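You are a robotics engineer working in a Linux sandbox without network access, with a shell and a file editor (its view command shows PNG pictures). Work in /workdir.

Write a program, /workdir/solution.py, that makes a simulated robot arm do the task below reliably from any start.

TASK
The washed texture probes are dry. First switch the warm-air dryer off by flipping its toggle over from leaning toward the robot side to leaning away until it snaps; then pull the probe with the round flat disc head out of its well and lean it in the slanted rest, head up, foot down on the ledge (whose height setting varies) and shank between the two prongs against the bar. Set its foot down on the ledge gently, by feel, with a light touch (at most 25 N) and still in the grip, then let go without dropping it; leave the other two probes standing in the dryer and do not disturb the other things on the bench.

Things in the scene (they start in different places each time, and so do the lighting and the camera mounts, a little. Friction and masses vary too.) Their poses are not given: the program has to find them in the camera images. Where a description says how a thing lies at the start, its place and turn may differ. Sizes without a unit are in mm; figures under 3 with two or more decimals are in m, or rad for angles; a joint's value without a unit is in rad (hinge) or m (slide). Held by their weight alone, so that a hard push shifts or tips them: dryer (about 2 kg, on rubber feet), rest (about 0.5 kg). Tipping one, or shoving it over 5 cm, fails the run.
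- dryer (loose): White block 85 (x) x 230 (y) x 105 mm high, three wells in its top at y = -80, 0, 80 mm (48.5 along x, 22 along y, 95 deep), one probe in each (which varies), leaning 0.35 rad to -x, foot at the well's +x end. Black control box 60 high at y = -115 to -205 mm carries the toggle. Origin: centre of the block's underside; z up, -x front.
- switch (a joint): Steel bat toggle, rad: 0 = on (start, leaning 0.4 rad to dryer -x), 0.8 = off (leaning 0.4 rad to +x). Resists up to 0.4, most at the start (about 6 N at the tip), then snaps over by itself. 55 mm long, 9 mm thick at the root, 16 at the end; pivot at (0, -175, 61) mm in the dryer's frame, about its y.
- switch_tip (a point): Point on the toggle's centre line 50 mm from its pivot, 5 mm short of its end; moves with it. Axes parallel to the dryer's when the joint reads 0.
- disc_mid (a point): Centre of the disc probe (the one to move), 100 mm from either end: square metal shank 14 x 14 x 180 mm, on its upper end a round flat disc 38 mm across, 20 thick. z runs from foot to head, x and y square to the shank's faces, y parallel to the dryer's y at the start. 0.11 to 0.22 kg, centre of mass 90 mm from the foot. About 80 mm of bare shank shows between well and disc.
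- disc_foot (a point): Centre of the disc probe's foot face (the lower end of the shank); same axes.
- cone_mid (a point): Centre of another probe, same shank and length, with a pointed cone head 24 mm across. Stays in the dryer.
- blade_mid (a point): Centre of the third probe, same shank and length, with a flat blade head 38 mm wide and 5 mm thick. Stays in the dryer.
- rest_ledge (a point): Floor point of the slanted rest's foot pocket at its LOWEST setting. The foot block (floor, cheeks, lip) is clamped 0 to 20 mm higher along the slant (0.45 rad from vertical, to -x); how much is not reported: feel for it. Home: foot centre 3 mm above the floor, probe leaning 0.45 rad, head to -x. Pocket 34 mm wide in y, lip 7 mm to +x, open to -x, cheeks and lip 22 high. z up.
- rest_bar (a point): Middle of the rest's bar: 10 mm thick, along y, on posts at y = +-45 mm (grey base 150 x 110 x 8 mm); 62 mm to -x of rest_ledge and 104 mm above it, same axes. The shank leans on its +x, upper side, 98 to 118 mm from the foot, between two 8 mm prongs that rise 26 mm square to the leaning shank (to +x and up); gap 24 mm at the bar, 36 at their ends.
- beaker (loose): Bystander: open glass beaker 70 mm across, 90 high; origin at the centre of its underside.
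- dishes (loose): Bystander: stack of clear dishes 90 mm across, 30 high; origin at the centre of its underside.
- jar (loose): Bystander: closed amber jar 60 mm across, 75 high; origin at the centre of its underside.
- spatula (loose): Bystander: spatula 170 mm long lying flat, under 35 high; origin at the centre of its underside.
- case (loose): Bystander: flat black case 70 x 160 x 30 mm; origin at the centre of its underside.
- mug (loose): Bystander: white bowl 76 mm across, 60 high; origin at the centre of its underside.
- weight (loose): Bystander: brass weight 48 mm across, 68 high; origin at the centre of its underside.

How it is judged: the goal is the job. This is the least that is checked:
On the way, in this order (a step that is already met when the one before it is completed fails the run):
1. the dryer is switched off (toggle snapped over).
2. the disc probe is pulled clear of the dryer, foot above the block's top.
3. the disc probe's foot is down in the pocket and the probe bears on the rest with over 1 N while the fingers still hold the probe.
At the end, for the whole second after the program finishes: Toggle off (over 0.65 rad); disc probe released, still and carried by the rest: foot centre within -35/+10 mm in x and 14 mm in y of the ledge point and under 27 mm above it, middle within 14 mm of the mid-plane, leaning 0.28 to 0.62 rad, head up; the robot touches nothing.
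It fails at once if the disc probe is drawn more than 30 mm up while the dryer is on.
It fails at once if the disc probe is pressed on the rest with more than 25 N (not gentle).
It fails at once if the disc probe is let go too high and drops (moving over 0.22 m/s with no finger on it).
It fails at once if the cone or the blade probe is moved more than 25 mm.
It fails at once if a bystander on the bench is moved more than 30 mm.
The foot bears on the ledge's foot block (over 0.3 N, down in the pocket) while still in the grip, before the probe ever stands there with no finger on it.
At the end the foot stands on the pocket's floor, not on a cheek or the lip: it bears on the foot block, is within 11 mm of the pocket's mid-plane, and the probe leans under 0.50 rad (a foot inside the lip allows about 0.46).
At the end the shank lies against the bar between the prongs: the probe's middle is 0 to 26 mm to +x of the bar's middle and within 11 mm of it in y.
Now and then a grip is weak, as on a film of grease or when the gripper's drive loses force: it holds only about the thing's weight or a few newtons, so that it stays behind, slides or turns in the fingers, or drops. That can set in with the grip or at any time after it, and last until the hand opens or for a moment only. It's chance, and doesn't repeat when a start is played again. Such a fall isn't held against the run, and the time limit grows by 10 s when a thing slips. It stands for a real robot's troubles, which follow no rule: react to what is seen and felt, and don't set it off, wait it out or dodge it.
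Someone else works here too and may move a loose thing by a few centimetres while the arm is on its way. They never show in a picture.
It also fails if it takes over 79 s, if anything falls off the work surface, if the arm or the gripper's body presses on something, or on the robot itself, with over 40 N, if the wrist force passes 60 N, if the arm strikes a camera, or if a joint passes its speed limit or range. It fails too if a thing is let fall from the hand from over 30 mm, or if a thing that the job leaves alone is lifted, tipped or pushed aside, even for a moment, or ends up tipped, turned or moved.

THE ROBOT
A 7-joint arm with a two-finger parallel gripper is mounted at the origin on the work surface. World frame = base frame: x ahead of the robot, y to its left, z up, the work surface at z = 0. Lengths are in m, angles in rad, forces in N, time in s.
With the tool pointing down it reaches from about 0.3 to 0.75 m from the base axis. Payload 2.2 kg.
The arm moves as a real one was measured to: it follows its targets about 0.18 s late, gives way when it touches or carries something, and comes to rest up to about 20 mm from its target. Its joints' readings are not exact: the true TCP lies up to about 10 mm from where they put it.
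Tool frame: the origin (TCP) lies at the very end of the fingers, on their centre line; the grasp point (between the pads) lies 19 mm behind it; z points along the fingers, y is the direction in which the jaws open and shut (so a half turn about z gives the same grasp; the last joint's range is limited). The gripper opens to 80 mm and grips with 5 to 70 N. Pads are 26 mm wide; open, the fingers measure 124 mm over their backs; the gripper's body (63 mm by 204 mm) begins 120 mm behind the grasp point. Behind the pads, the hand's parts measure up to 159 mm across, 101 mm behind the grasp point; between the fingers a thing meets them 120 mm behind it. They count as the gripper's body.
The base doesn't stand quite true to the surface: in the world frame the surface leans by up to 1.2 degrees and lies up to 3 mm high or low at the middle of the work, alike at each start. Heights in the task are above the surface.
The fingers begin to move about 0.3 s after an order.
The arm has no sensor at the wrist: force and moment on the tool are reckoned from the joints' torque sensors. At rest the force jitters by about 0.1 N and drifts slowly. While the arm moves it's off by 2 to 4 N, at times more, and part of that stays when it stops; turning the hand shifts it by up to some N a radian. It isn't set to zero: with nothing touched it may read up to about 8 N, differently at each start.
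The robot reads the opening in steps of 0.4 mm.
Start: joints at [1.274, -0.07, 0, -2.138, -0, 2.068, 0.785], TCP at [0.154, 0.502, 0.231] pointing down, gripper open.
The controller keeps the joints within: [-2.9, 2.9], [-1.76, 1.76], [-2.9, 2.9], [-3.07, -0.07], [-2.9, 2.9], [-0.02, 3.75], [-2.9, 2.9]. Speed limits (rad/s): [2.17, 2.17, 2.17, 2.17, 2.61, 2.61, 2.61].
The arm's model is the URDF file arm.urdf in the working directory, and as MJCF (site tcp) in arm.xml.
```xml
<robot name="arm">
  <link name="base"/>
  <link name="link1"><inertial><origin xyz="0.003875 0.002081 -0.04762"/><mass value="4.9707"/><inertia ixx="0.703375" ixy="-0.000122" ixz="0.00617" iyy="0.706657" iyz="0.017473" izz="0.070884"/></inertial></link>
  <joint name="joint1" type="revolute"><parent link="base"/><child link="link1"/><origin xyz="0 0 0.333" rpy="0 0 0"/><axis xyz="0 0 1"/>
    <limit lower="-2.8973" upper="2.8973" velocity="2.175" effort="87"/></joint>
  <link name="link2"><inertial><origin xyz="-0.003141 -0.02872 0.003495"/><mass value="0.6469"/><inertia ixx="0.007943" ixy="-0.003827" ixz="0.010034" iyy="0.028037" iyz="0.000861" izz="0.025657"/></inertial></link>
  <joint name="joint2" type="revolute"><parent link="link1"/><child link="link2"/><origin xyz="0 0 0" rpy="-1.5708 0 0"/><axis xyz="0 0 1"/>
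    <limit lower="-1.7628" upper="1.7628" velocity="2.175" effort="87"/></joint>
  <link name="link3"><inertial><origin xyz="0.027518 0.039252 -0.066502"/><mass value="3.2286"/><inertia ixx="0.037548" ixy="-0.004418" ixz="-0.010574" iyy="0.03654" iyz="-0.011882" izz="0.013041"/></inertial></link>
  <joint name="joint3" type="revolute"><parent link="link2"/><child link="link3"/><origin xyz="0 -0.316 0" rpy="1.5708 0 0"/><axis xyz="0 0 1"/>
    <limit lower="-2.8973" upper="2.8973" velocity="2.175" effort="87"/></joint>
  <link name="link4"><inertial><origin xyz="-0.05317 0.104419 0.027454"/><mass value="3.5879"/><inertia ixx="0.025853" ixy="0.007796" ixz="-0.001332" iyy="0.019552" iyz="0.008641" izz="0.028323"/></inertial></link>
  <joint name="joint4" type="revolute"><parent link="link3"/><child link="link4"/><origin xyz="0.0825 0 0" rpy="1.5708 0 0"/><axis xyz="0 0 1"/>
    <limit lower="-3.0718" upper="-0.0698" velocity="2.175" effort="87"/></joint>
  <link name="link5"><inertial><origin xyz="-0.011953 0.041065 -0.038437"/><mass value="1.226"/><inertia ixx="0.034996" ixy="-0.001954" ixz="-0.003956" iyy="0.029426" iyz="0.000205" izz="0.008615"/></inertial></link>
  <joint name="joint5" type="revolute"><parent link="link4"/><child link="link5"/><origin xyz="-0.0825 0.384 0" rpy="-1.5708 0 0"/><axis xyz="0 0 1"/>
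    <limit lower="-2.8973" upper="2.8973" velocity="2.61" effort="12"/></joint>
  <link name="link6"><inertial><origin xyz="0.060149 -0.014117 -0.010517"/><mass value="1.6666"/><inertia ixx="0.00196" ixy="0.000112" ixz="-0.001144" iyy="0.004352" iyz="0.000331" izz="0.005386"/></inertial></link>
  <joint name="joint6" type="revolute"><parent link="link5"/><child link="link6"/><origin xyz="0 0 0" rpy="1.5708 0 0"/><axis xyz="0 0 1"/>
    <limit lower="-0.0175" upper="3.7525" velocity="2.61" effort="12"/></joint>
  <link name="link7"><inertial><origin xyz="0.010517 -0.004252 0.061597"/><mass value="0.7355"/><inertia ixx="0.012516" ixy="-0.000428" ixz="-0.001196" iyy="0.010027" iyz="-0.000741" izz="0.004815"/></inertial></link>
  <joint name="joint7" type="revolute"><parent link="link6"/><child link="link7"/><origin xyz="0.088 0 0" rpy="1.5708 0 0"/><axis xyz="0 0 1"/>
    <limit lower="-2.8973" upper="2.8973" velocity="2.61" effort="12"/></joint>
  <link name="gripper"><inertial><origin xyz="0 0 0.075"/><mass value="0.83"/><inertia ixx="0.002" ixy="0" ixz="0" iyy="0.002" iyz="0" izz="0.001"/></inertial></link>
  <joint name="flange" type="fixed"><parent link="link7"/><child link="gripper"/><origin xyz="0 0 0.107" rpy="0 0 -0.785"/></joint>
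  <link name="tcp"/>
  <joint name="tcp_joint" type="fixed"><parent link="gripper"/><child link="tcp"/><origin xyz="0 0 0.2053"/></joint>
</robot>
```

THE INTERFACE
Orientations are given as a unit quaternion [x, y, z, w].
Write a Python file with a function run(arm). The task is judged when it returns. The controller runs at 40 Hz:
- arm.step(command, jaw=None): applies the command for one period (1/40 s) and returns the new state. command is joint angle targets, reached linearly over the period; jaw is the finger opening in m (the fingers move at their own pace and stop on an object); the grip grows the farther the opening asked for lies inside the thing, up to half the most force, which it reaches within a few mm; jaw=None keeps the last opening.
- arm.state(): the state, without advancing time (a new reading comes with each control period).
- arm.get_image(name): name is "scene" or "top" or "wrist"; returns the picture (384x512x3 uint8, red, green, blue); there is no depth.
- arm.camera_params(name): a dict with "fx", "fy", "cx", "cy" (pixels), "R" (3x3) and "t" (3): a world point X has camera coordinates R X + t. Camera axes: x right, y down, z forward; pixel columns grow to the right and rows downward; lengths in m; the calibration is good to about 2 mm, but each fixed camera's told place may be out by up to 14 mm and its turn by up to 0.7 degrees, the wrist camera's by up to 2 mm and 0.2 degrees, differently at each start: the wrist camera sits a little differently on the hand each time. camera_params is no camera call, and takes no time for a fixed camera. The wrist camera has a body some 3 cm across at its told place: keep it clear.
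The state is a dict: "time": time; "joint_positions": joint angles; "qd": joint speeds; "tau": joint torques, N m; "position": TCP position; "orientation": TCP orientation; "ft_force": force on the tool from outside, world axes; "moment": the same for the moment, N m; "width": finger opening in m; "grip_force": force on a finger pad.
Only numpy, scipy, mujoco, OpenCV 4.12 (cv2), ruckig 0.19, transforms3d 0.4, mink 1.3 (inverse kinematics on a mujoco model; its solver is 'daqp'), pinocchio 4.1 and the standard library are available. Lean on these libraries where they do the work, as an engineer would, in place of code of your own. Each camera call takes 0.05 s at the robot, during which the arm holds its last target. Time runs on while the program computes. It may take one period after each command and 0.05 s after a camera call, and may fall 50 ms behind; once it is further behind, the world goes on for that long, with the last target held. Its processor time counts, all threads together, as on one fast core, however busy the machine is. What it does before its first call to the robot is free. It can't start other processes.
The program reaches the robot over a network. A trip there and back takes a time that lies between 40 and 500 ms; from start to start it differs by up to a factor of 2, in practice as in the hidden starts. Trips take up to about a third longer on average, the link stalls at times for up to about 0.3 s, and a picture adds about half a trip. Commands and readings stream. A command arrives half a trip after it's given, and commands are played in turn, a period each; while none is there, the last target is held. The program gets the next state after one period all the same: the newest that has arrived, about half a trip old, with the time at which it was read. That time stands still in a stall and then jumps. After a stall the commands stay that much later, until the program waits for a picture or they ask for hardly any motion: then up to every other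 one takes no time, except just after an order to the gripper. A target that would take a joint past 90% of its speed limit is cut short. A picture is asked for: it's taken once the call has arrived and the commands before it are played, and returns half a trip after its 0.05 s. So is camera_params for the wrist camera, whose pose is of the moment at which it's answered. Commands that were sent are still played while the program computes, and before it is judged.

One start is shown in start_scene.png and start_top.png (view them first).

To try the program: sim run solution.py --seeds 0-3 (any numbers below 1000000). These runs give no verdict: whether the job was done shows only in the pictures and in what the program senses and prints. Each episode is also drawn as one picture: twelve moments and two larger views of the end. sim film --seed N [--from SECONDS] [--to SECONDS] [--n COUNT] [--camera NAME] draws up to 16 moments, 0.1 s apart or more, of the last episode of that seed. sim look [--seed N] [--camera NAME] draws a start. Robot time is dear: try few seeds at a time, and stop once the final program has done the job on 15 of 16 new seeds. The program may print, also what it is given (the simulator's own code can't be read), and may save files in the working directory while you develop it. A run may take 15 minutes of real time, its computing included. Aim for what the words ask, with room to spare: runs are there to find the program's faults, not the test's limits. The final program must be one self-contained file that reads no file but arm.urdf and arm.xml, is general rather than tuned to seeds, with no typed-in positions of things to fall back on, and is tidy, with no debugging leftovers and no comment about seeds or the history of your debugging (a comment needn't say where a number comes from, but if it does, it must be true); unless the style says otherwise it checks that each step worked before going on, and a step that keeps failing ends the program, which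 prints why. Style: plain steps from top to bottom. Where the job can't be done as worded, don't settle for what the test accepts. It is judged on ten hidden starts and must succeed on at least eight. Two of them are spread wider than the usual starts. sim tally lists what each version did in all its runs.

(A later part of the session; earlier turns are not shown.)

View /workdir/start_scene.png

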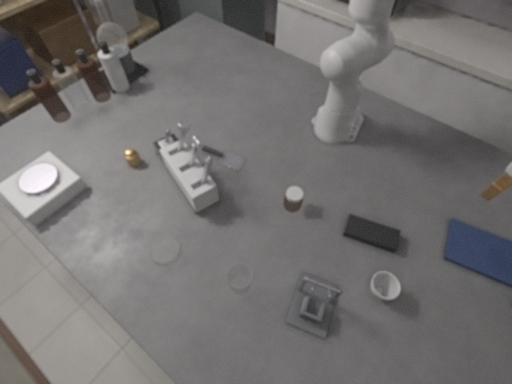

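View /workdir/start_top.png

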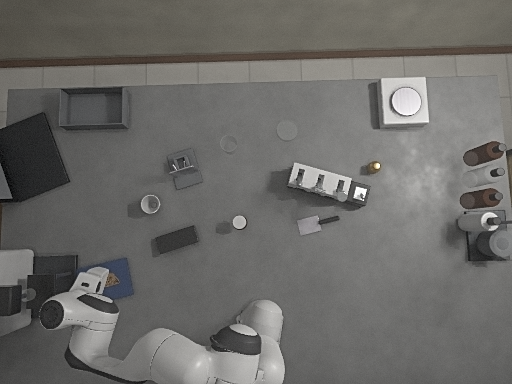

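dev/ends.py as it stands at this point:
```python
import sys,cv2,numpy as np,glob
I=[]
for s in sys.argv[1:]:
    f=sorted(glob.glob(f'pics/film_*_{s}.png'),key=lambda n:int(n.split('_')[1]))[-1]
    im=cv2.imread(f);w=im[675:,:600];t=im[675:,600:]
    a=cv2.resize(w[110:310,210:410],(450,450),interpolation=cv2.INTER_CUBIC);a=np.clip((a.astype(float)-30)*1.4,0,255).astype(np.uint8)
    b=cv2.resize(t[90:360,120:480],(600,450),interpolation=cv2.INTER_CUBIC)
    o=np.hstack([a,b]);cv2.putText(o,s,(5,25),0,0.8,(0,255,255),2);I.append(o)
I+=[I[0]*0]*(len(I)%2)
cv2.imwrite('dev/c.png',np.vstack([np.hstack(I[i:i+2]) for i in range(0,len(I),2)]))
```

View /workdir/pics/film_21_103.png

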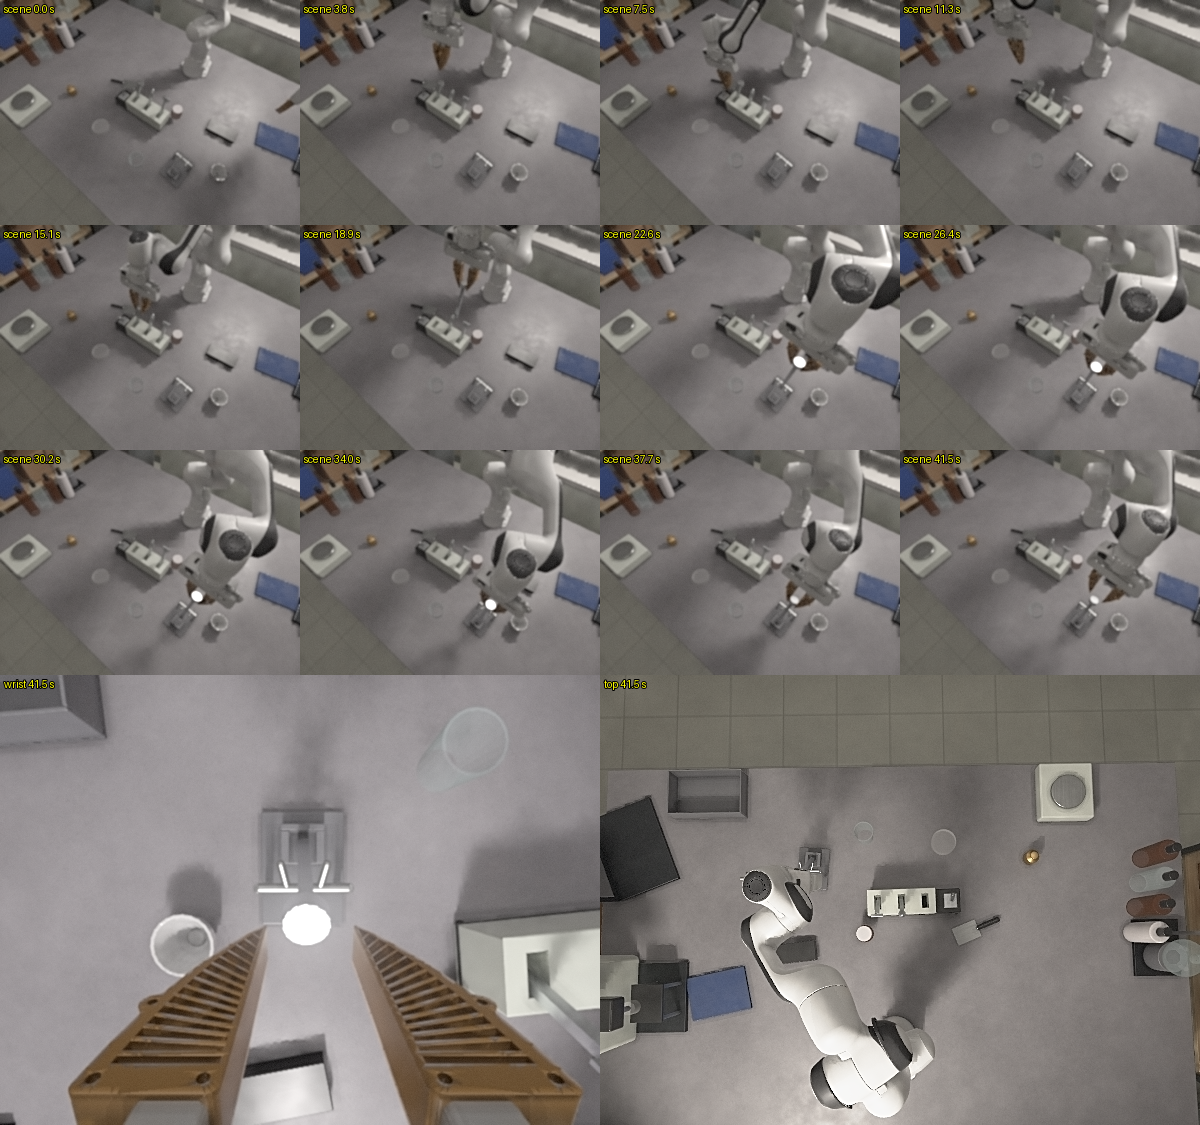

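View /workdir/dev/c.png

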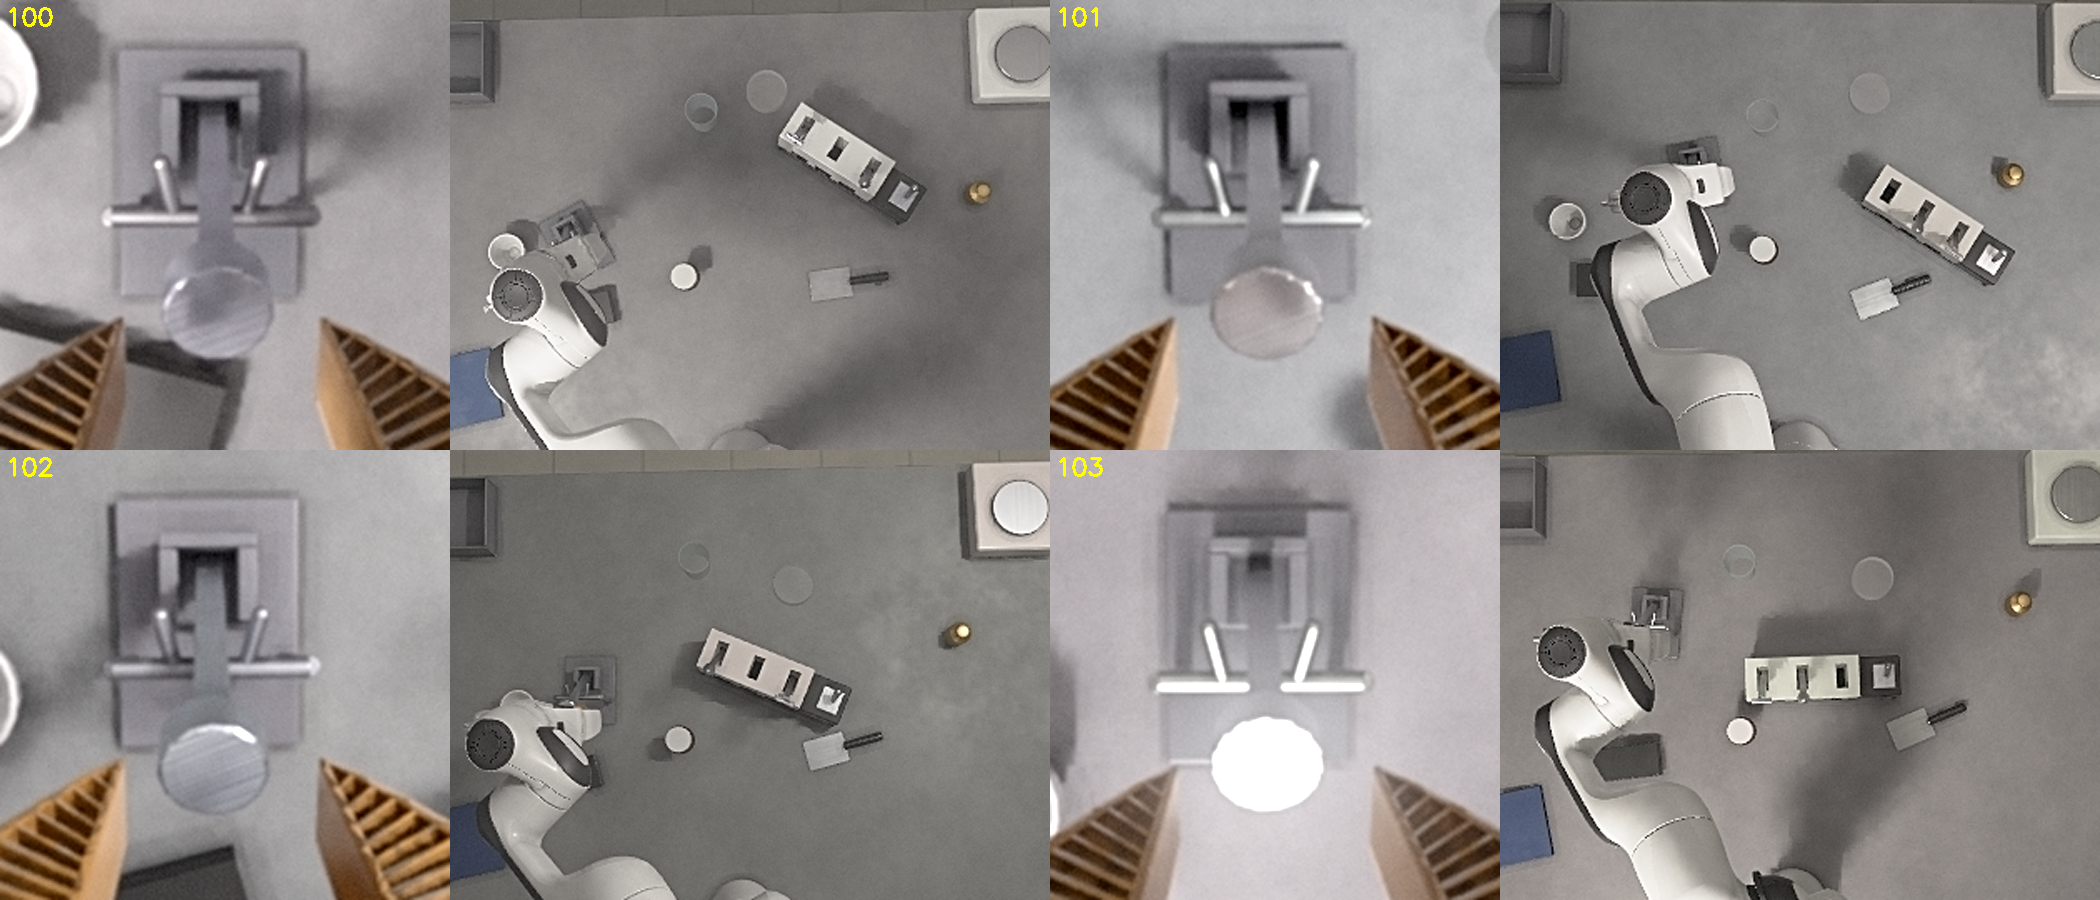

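```bash
cd /workdir && sim run solution.py --seeds 104-107 | tee dev/runs/final_104.txt; python3 dev/ends.py 104 105 106 107
```

View /workdir/dev/c.png

```text
seed 104: ran (34.01 s, 1.52 s of it while the program computed)
  peaks (forces smoothed over 0.04 s; joint_speed as a share of its limit): {'wrist_N': 9.94, 'joint_speed': 0.59}
  printed:
      0.1 s  dryer near [ 0.45 -0.04], rest near [0.46 0.26]
      3.1 s  the disc probe is in the well at y = 0 mm (lead 0.89)
     10.3 s  the dryer is off (toggle rated 0.56 off, 0.07 on)
     15.2 s  gripped 34.8 mm with 35 N
     17.1 s  the probe is clear of the dryer
     30.4 s  the foot bears on the ledge, 1 mm above its lowest, and the shank on the bar
     32.7 s  done: the probe leans in the rest (rated 0.54)
seed 105: ran (35.16 s, 1.45 s of it while the program computed)
  peaks (forces smoothed over 0.04 s; joint_speed as a share of its limit): {'wrist_N': 9.88, 'joint_speed': 0.6}
  printed:
      0.2 s  dryer near [0.51 0.06], rest near [0.65 0.18]
      2.6 s  the disc probe is in the well at y = 80 mm (lead 0.74)
      9.8 s  the dryer is off (toggle rated 0.44 off, 0.04 on)
     15.4 s  gripped 34.8 mm with 35 N
     17.4 s  the probe is clear of the dryer
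     31.5 s  the foot bears on the ledge, 11 mm above its lowest, and the shank on the bar
     33.8 s  done: the probe leans in the rest (rated 0.47)
seed 106: ran (34.44 s, 1.27 s of it while the program computed)
  peaks (forces smoothed over 0.04 s; joint_speed as a share of its limit): {'wrist_N': 9.35, 'joint_speed': 0.6}
  printed:
      0.2 s  dryer near [ 0.57 -0.16], rest near [0.58 0.19]
      3.2 s  the disc probe is in the well at y = 0 mm (lead 0.64)
     10.3 s  the dryer is off (toggle rated 0.46 off, 0.05 on)
     15.6 s  gripped 34.8 mm with 35 N
     17.6 s  the probe is clear of the dryer
     30.8 s  the foot bears on the ledge, 6 mm above its lowest, and the shank on the bar
     33.1 s  done: the probe leans in the rest (rated 0.61)
seed 107: ran (36.27 s, 1.56 s of it while the program computed)
  peaks (forces smoothed over 0.04 s; joint_speed as a share of its limit): {'wrist_N': 8.13, 'joint_speed': 0.6}
  printed:
      0.1 s  dryer near [ 0.55 -0.12], rest near [0.51 0.18]
      3.4 s  the disc probe is in the well at y = -80 mm (lead 0.66)
     11.4 s  the dryer is off (toggle rated 0.53 off, 0.07 on)
     16.0 s  gripped 34.8 mm with 35 N
     17.9 s  the probe is clear of the dryer
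     32.7 s  the foot bears on the ledge, 2 mm above its lowest, and the shank on the bar
     35.0 s  done: the probe leans in the rest (rated 0.59)
seed 104 drawn, picture: /workdir/pics/film_25_104.png
seed 105 drawn, picture: /workdir/pics/film_25_105.png
seed 106 drawn, picture: /workdir/pics/film_25_106.png
seed 107 drawn, picture: /workdir/pics/film_25_107.png
4 run
```

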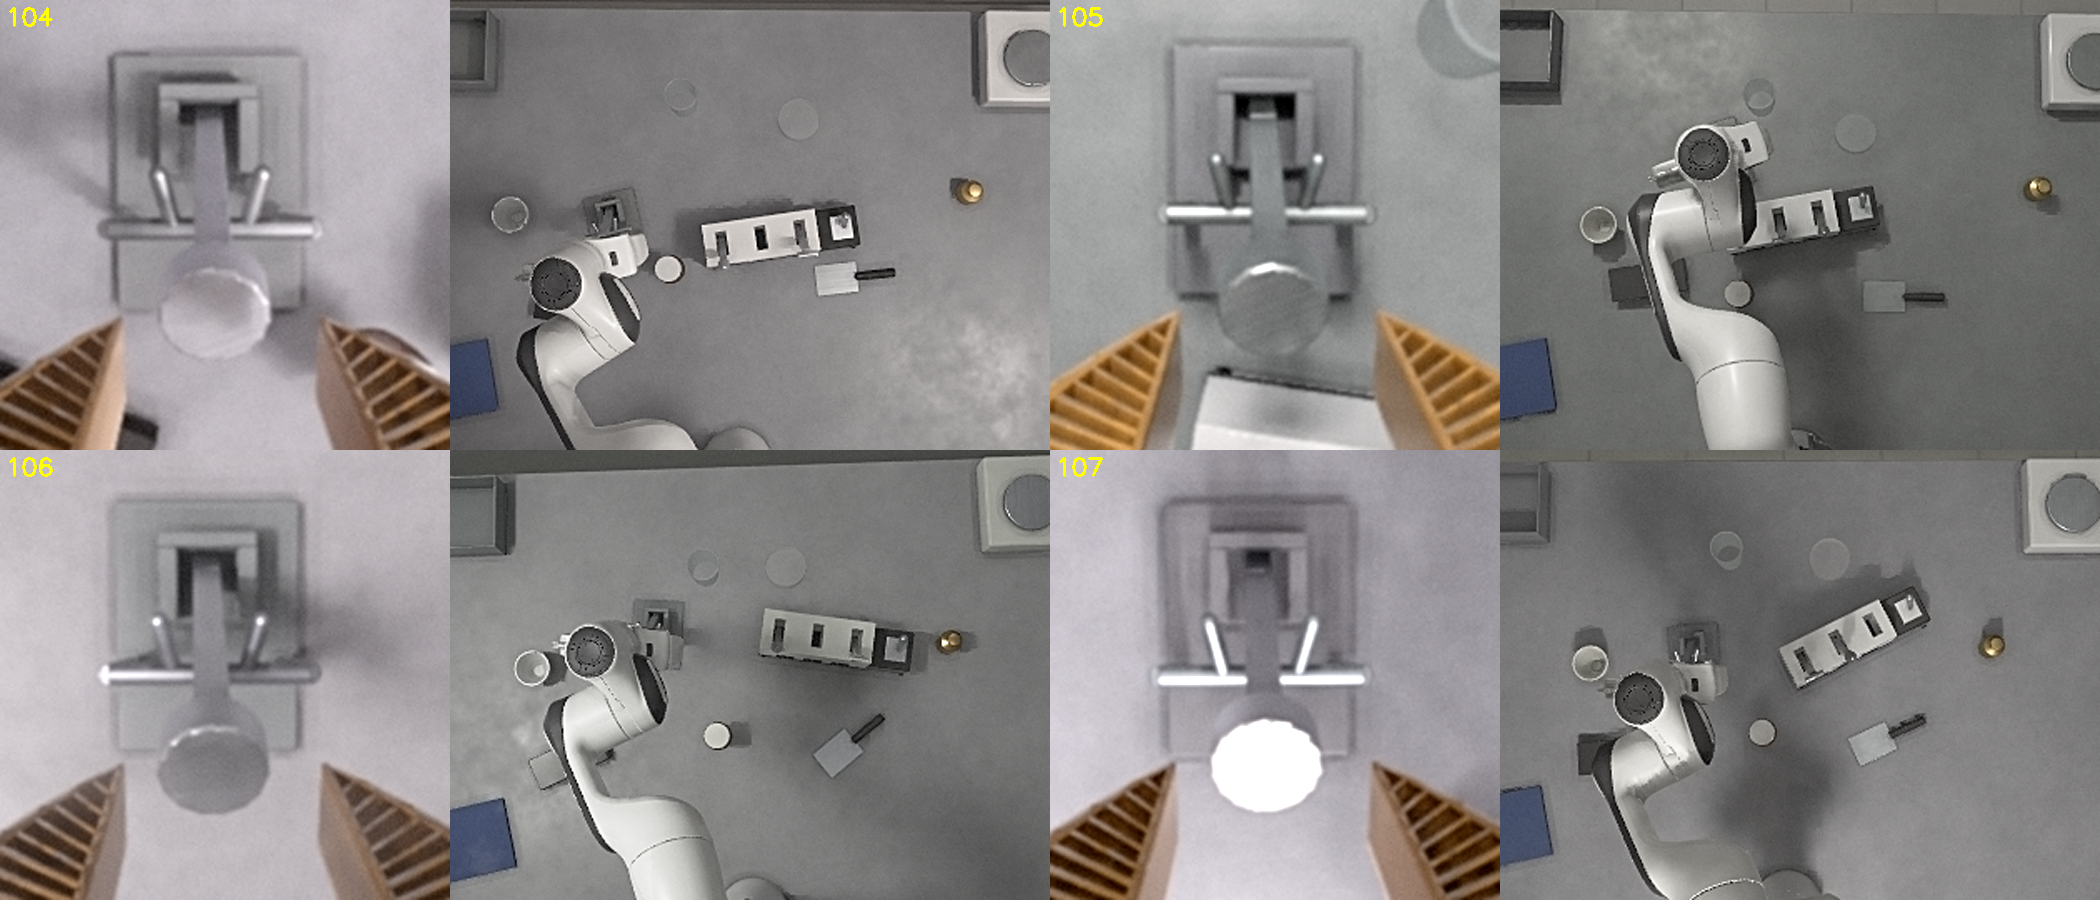

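```bash
cd /workdir && sim run solution.py --seeds 108-111 | tee dev/runs/final_108.txt; python3 dev/ends.py 108 109 110 111; sim tally | tail -2
```

View /workdir/dev/c.png

```text
seed 108: ran (39.42 s, 1.64 s of it while the program computed)
  peaks (forces smoothed over 0.04 s; joint_speed as a share of its limit): {'wrist_N': 9.25, 'joint_speed': 0.59}; upsets: ['rest was moved 27 mm at 22.3 s']
  printed:
      0.2 s  dryer near [ 0.55 -0.2 ], rest near [0.52 0.24]
      3.2 s  the disc probe is in the well at y = -80 mm (lead 0.70)
     10.5 s  the dryer is off (toggle rated 0.43 off, 0.06 on)
     15.1 s  gripped 34.8 mm with 35 N
     17.0 s  the probe is clear of the dryer
     23.0 s  not seated; lifting the probe to try again
     35.7 s  the foot bears on the ledge, 14 mm above its lowest, and the shank on the bar
     38.1 s  done: the probe leans in the rest (rated 0.59)
seed 109: ran (35.68 s, 1.54 s of it while the program computed)
  peaks (forces smoothed over 0.04 s; joint_speed as a share of its limit): {'wrist_N': 9.1, 'joint_speed': 0.6}
  printed:
      0.2 s  dryer near [ 0.62 -0.18], rest near [0.63 0.11]
      3.2 s  the disc probe is in the well at y = -80 mm (lead 0.90)
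     11.0 s  the dryer is off (toggle rated 0.60 off, 0.07 on)
     15.7 s  gripped 34.8 mm with 35 N
     17.7 s  the probe is clear of the dryer
     32.0 s  the foot bears on the ledge, 1 mm above its lowest, and the shank on the bar
     34.3 s  done: the probe leans in the rest (rated 0.55)
seed 110: ran (34.37 s, 1.54 s of it while the program computed)
  peaks (forces smoothed over 0.04 s; joint_speed as a share of its limit): {'wrist_N': 10.51, 'joint_speed': 0.6}
  printed:
      0.2 s  dryer near [ 0.54 -0.06], rest near [0.53 0.27]
      2.8 s  the disc probe is in the well at y = 0 mm (lead 0.72)
     10.3 s  the dryer is off (toggle rated 0.55 off, 0.03 on)
     15.4 s  gripped 34.8 mm with 35 N
     17.4 s  the probe is clear of the dryer
     30.7 s  the foot bears on the ledge, 16 mm above its lowest, and the shank on the bar
     33.0 s  done: the probe leans in the rest (rated 0.58)
seed 111: ran (35.89 s, 1.58 s of it while the program computed)
  peaks (forces smoothed over 0.04 s; joint_speed as a share of its limit): {'wrist_N': 8.84, 'joint_speed': 0.59}
  printed:
      0.2 s  dryer near [ 0.6  -0.24], rest near [0.47 0.22]
      3.4 s  the disc probe is in the well at y = 80 mm (lead 0.60)
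     11.6 s  the dryer is off (toggle rated 0.56 off, 0.04 on)
     16.8 s  gripped 34.8 mm with 35 N
     18.8 s  the disc now lies 24 mm deep in the fingers, at 0.20 rad
     18.8 s  the probe is clear of the dryer
     32.3 s  the foot bears on the ledge, 15 mm above its lowest, and the shank on the bar
     34.6 s  done: the probe leans in the rest (rated 0.56)
seed 108 drawn, picture: /workdir/pics/film_29_108.png
seed 109 drawn, picture: /workdir/pics/film_29_109.png
seed 110 drawn, picture: /workdir/pics/film_29_110.png
seed 111 drawn, picture: /workdir/pics/film_29_111.png
4 run
version 12, dev/_run.py: 1 runs, on seeds 15; peak wrist force 11 N, highest fall 0 mm, largest shift of a thing to be left alone 0 mm
version 13, solution.py as it stands: 12 runs, on seeds 100-111; peak wrist force 11 N, highest fall 0 mm, largest shift of a thing to be left alone 0 mm
```

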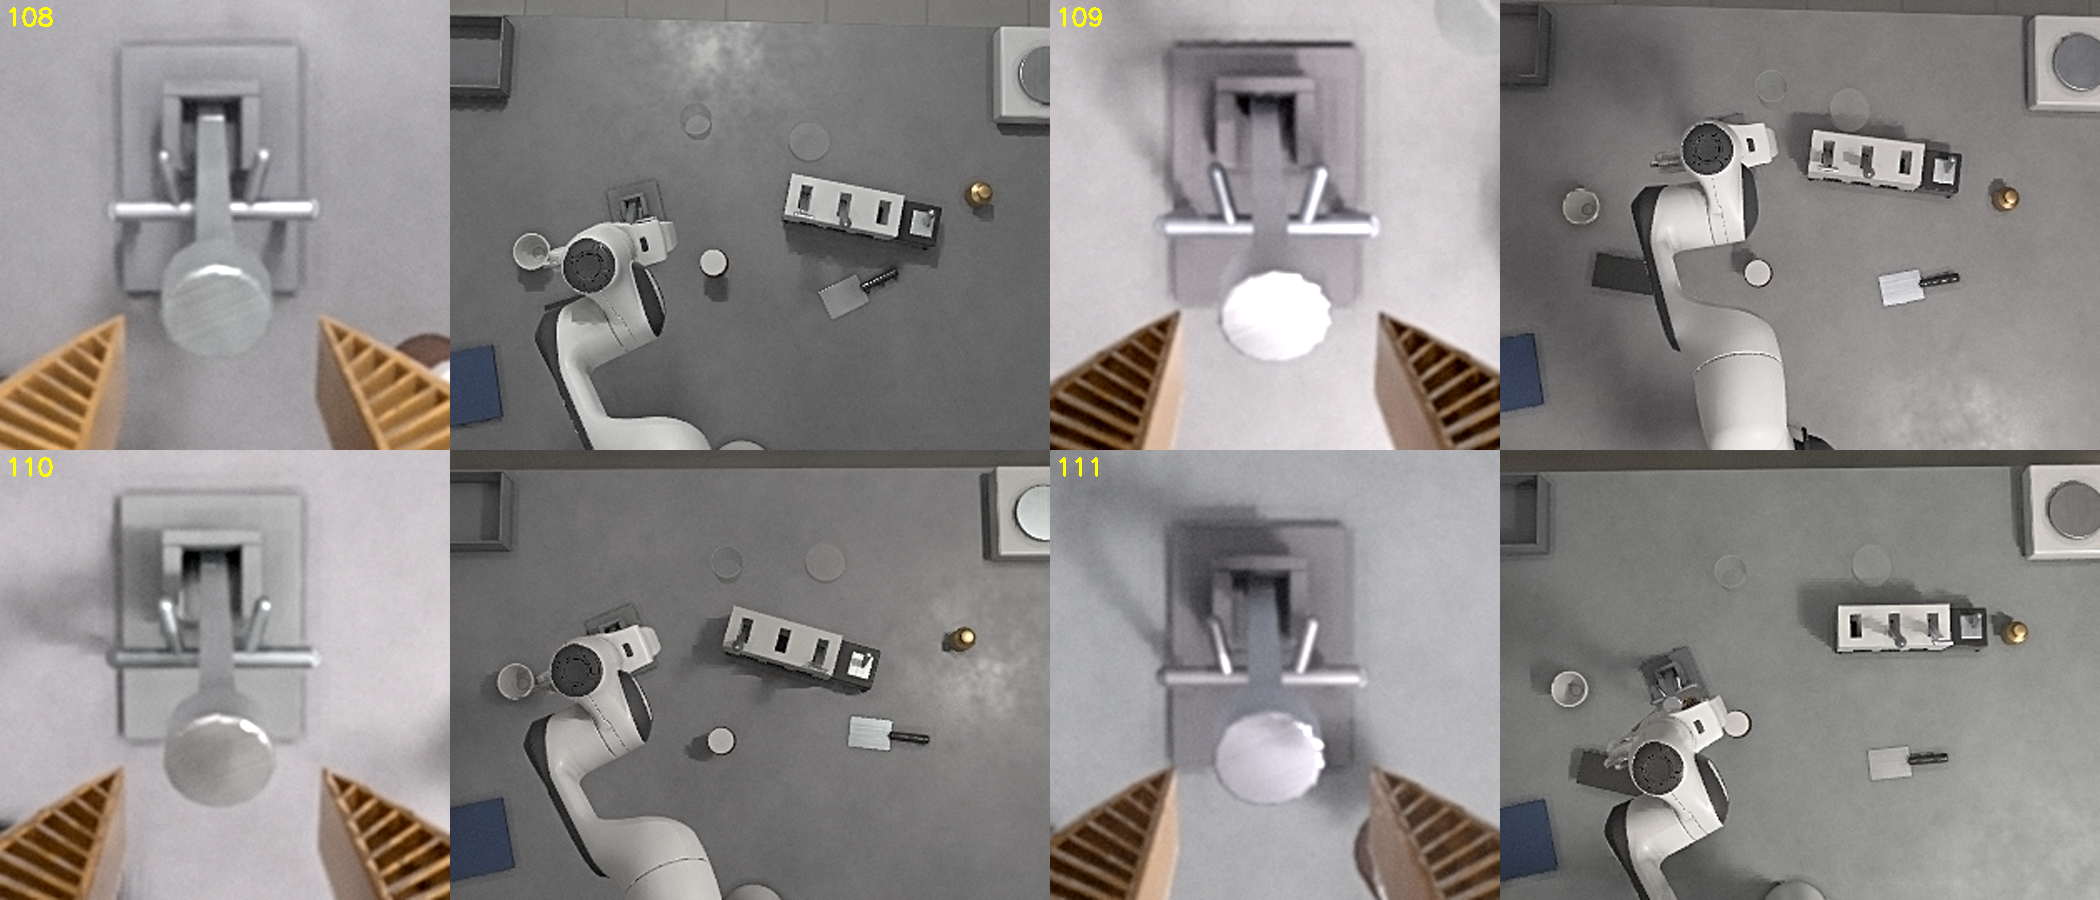

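```bash
cd /workdir && sim run solution.py --seeds 112-115 | tee dev/runs/final_112.txt; python3 dev/ends.py 112 113 114 115; sim tally
```

View /workdir/dev/c.png

```text
seed 112: ran (53.68 s, 2.21 s of it while the program computed)
  peaks (forces smoothed over 0.04 s; joint_speed as a share of its limit): {'wrist_N': 10.68, 'joint_speed': 0.6}
  printed:
      0.2 s  dryer near [ 0.45 -0.  ], rest near [0.62 0.21]
      2.7 s  the disc probe is in the well at y = 0 mm (lead 0.69)
     10.3 s  the dryer is off (toggle rated 0.56 off, 0.06 on)
     15.2 s  gripped 35.6 mm with 11 N
     20.1 s  gripped 33.4 mm with 33 N
     22.0 s  the disc now lies 23 mm deep in the fingers, at 0.20 rad
     22.0 s  the probe is clear of the dryer
     36.5 s  not seated; lifting the probe to try again
     50.0 s  the foot bears on the ledge, 9 mm above its lowest, and the shank on the bar
     52.4 s  done: the probe leans in the rest (rated 0.58)
seed 113: ran (35.5 s, 1.18 s of it while the program computed)
  peaks (forces smoothed over 0.04 s; joint_speed as a share of its limit): {'wrist_N': 9.23, 'joint_speed': 0.59}
  printed:
      0.2 s  dryer near [ 0.51 -0.12], rest near [0.54 0.27]
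      3.2 s  the disc probe is in the well at y = 80 mm (lead 0.92)
     10.7 s  the dryer is off (toggle rated 0.57 off, 0.07 on)
     16.1 s  gripped 34.8 mm with 35 N
     18.1 s  the probe is clear of the dryer
     31.8 s  the foot bears on the ledge, 9 mm above its lowest, and the shank on the bar
     34.2 s  done: the probe leans in the rest (rated 0.61)
seed 114: ran (35.83 s, 1.43 s of it while the program computed)
  peaks (forces smoothed over 0.04 s; joint_speed as a share of its limit): {'wrist_N': 8.48, 'joint_speed': 0.6}
  printed:
      0.2 s  dryer near [ 0.47 -0.18], rest near [0.47 0.2 ]
      3.5 s  the disc probe is in the well at y = 0 mm (lead 0.52)
     10.9 s  the dryer is off (toggle rated 0.46 off, 0.14 on)
     15.9 s  gripped 34.8 mm with 35 N
     17.8 s  the probe is clear of the dryer
     32.2 s  the foot bears on the ledge, 6 mm above its lowest, and the shank on the bar
     34.5 s  done: the probe leans in the rest (rated 0.59)
seed 115: ran (34.09 s, 1.28 s of it while the program computed)
  peaks (forces smoothed over 0.04 s; joint_speed as a share of its limit): {'wrist_N': 9.56, 'joint_speed': 0.59}
  printed:
      0.2 s  dryer near [ 0.62 -0.04], rest near [0.47 0.22]
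      2.9 s  the disc probe is in the well at y = 80 mm (lead 0.73)
     10.5 s  the dryer is off (toggle rated 0.51 off, 0.09 on)
     15.8 s  gripped 34.8 mm with 35 N
     17.8 s  the probe is clear of the dryer
     30.4 s  the foot bears on the ledge, 12 mm above its lowest, and the shank on the bar
     32.8 s  done: the probe leans in the rest (rated 0.59)
seed 112 drawn, picture: /workdir/pics/film_33_112.png
seed 113 drawn, picture: /workdir/pics/film_33_113.png
seed 114 drawn, picture: /workdir/pics/film_33_114.png
seed 115 drawn, picture: /workdir/pics/film_33_115.png
4 run
versions 1-1: 1 runs
version 2, dev/explore2.py: 1 runs, on seeds 2; peak wrist force 4 N, highest fall 0 mm, largest shift of a thing to be left alone 0 mm
version 3, dev/_run.py: 1 runs, on seeds 2; peak wrist force 10 N, highest fall 0 mm, largest shift of a thing to be left alone 0 mm
version 4, dev/_run.py: 3 runs, on seeds 3-5; peak wrist force 10 N, highest fall 0 mm, largest shift of a thing to be left alone 0 mm
version 5, dev/_run.py: 4 runs, on seeds 6-9; peak wrist force 10 N, highest fall 0 mm, largest shift of a thing to be left alone 0 mm
version 6, dev/_run.py: 1 runs, on seeds 7; peak wrist force 9 N, highest fall 129 mm, largest shift of a thing to be left alone 0 mm
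version 7, dev/_run.py: 1 runs, on seeds 10; peak wrist force 11 N, highest fall 86 mm, largest shift of a thing to be left alone 8 mm
version 8, dev/_run.py: 1 runs, on seeds 11; peak wrist force 10 N, highest fall 14 mm, largest shift of a thing to be left alone 0 mm
version 9, dev/_run.py: 1 runs, on seeds 12; peak wrist force 11 N, highest fall 0 mm, largest shift of a thing to be left alone 0 mm
version 10, dev/_run.py: 1 runs, on seeds 13; peak wrist force 10 N, highest fall 9 mm, largest shift of a thing to be left alone 0 mm
version 11, dev/_run.py: 1 runs, on seeds 14; peak wrist force 10 N, highest fall 13 mm, largest shift of a thing to be left alone 0 mm
version 12, dev/_run.py: 1 runs, on seeds 15; peak wrist force 11 N, highest fall 0 mm, largest shift of a thing to be left alone 0 mm
version 13, solution.py as it stands: 16 runs, on seeds 100-115; peak wrist force 11 N, highest fall 0 mm, largest shift of a thing to be left alone 0 mm
```

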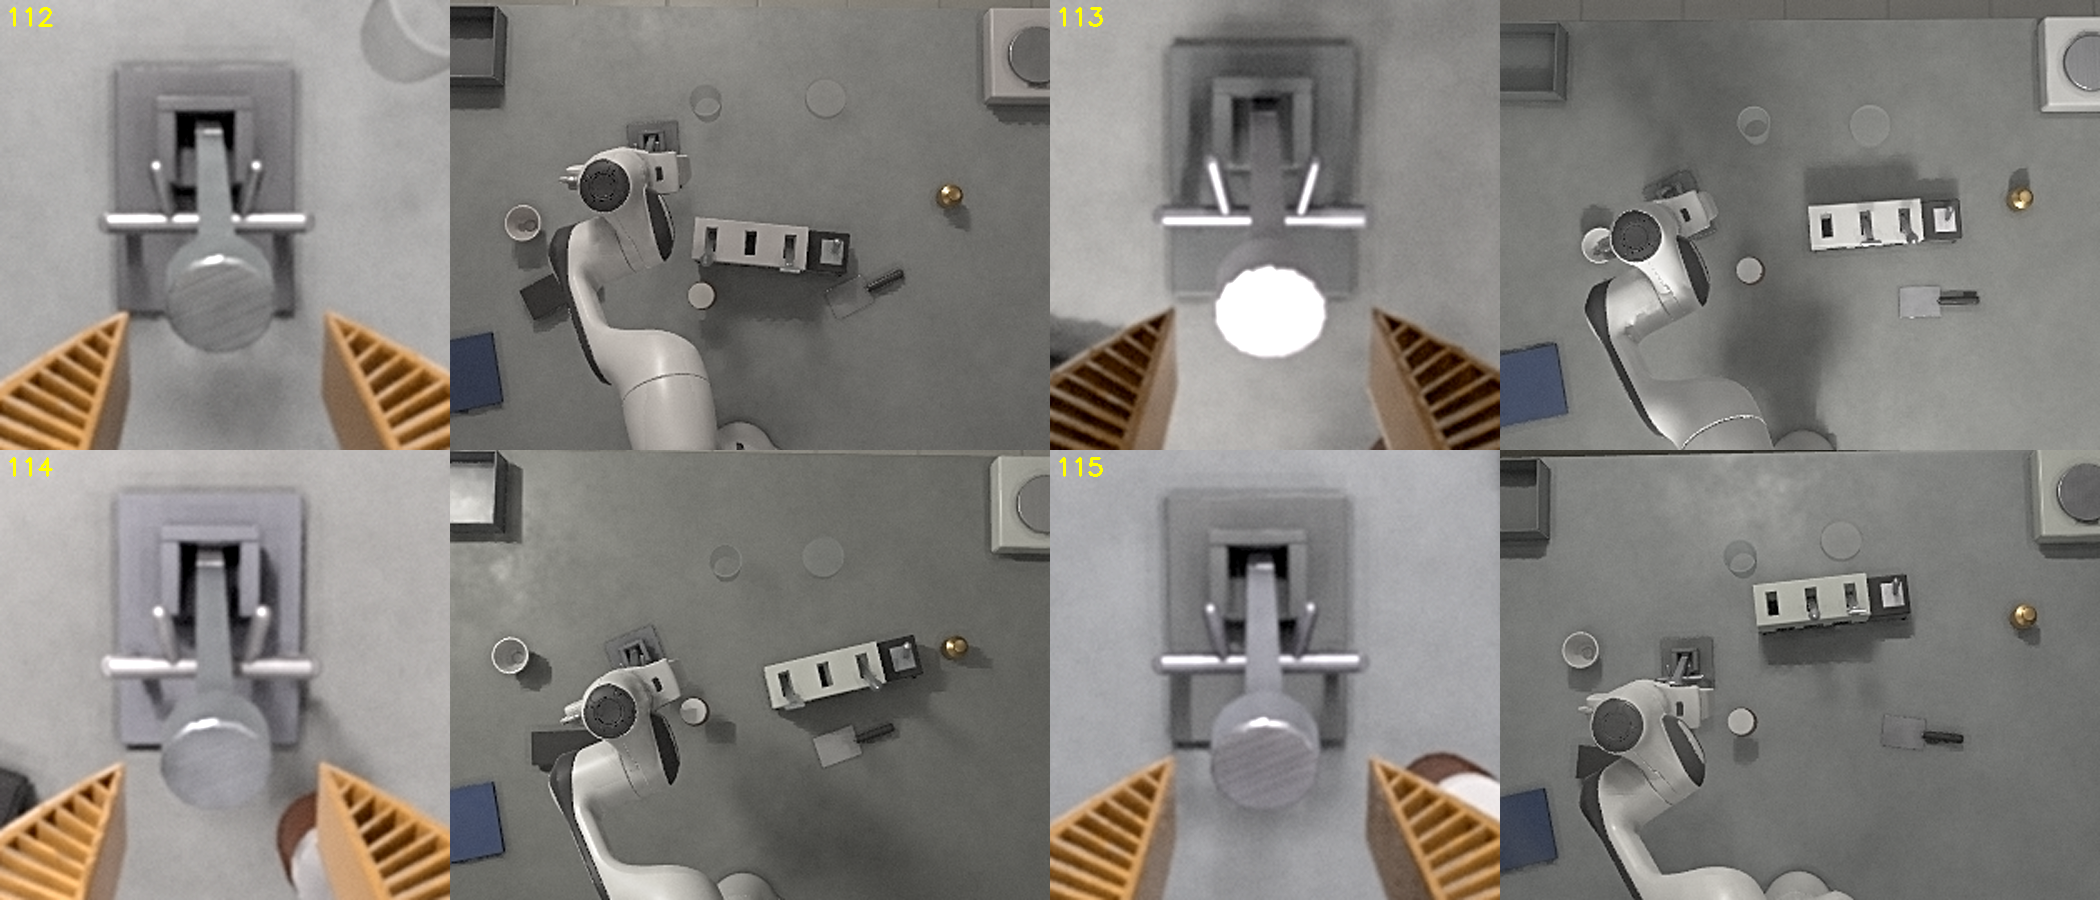

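```bash
cd /workdir && sim film --seed 112 --from 28 --to 40 --n 12 --camera wrist; grep -n -i -E "seed|debug|# DEV|open\(|pickle" solution.py; cat dev/p1.py dev/p2.py | cmp - solution.py && echo same
```

```text
picture: /workdir/pics/part_1_112.png
same
```

View /workdir/pics/part_1_112.png

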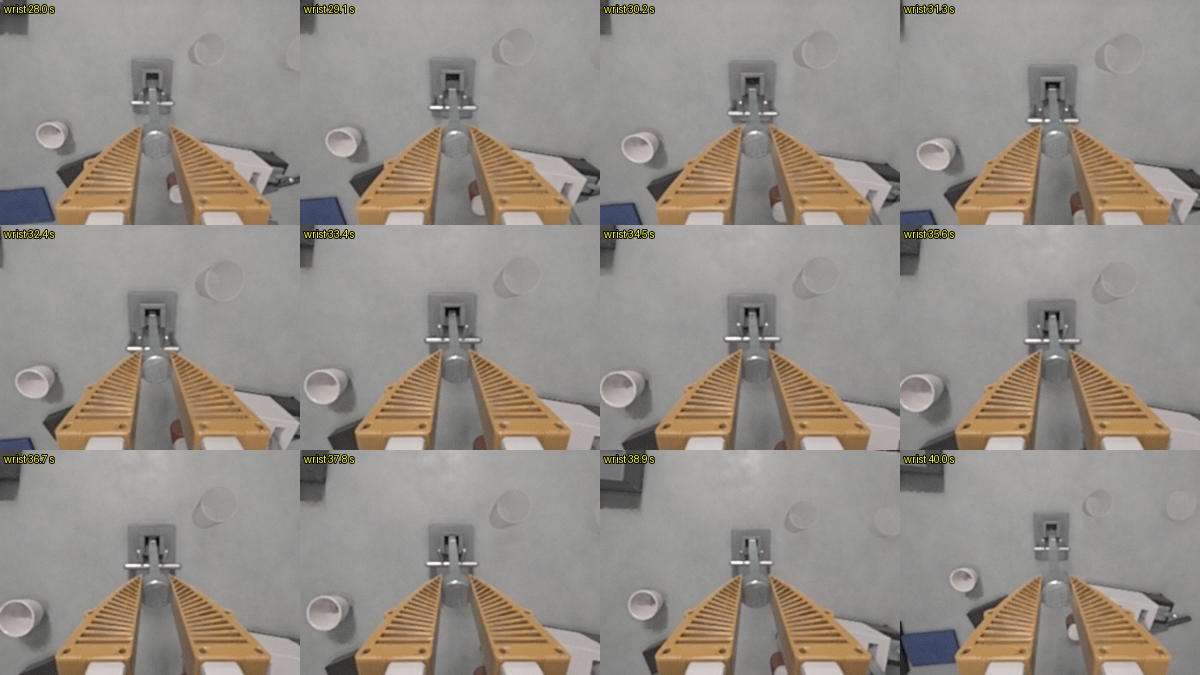

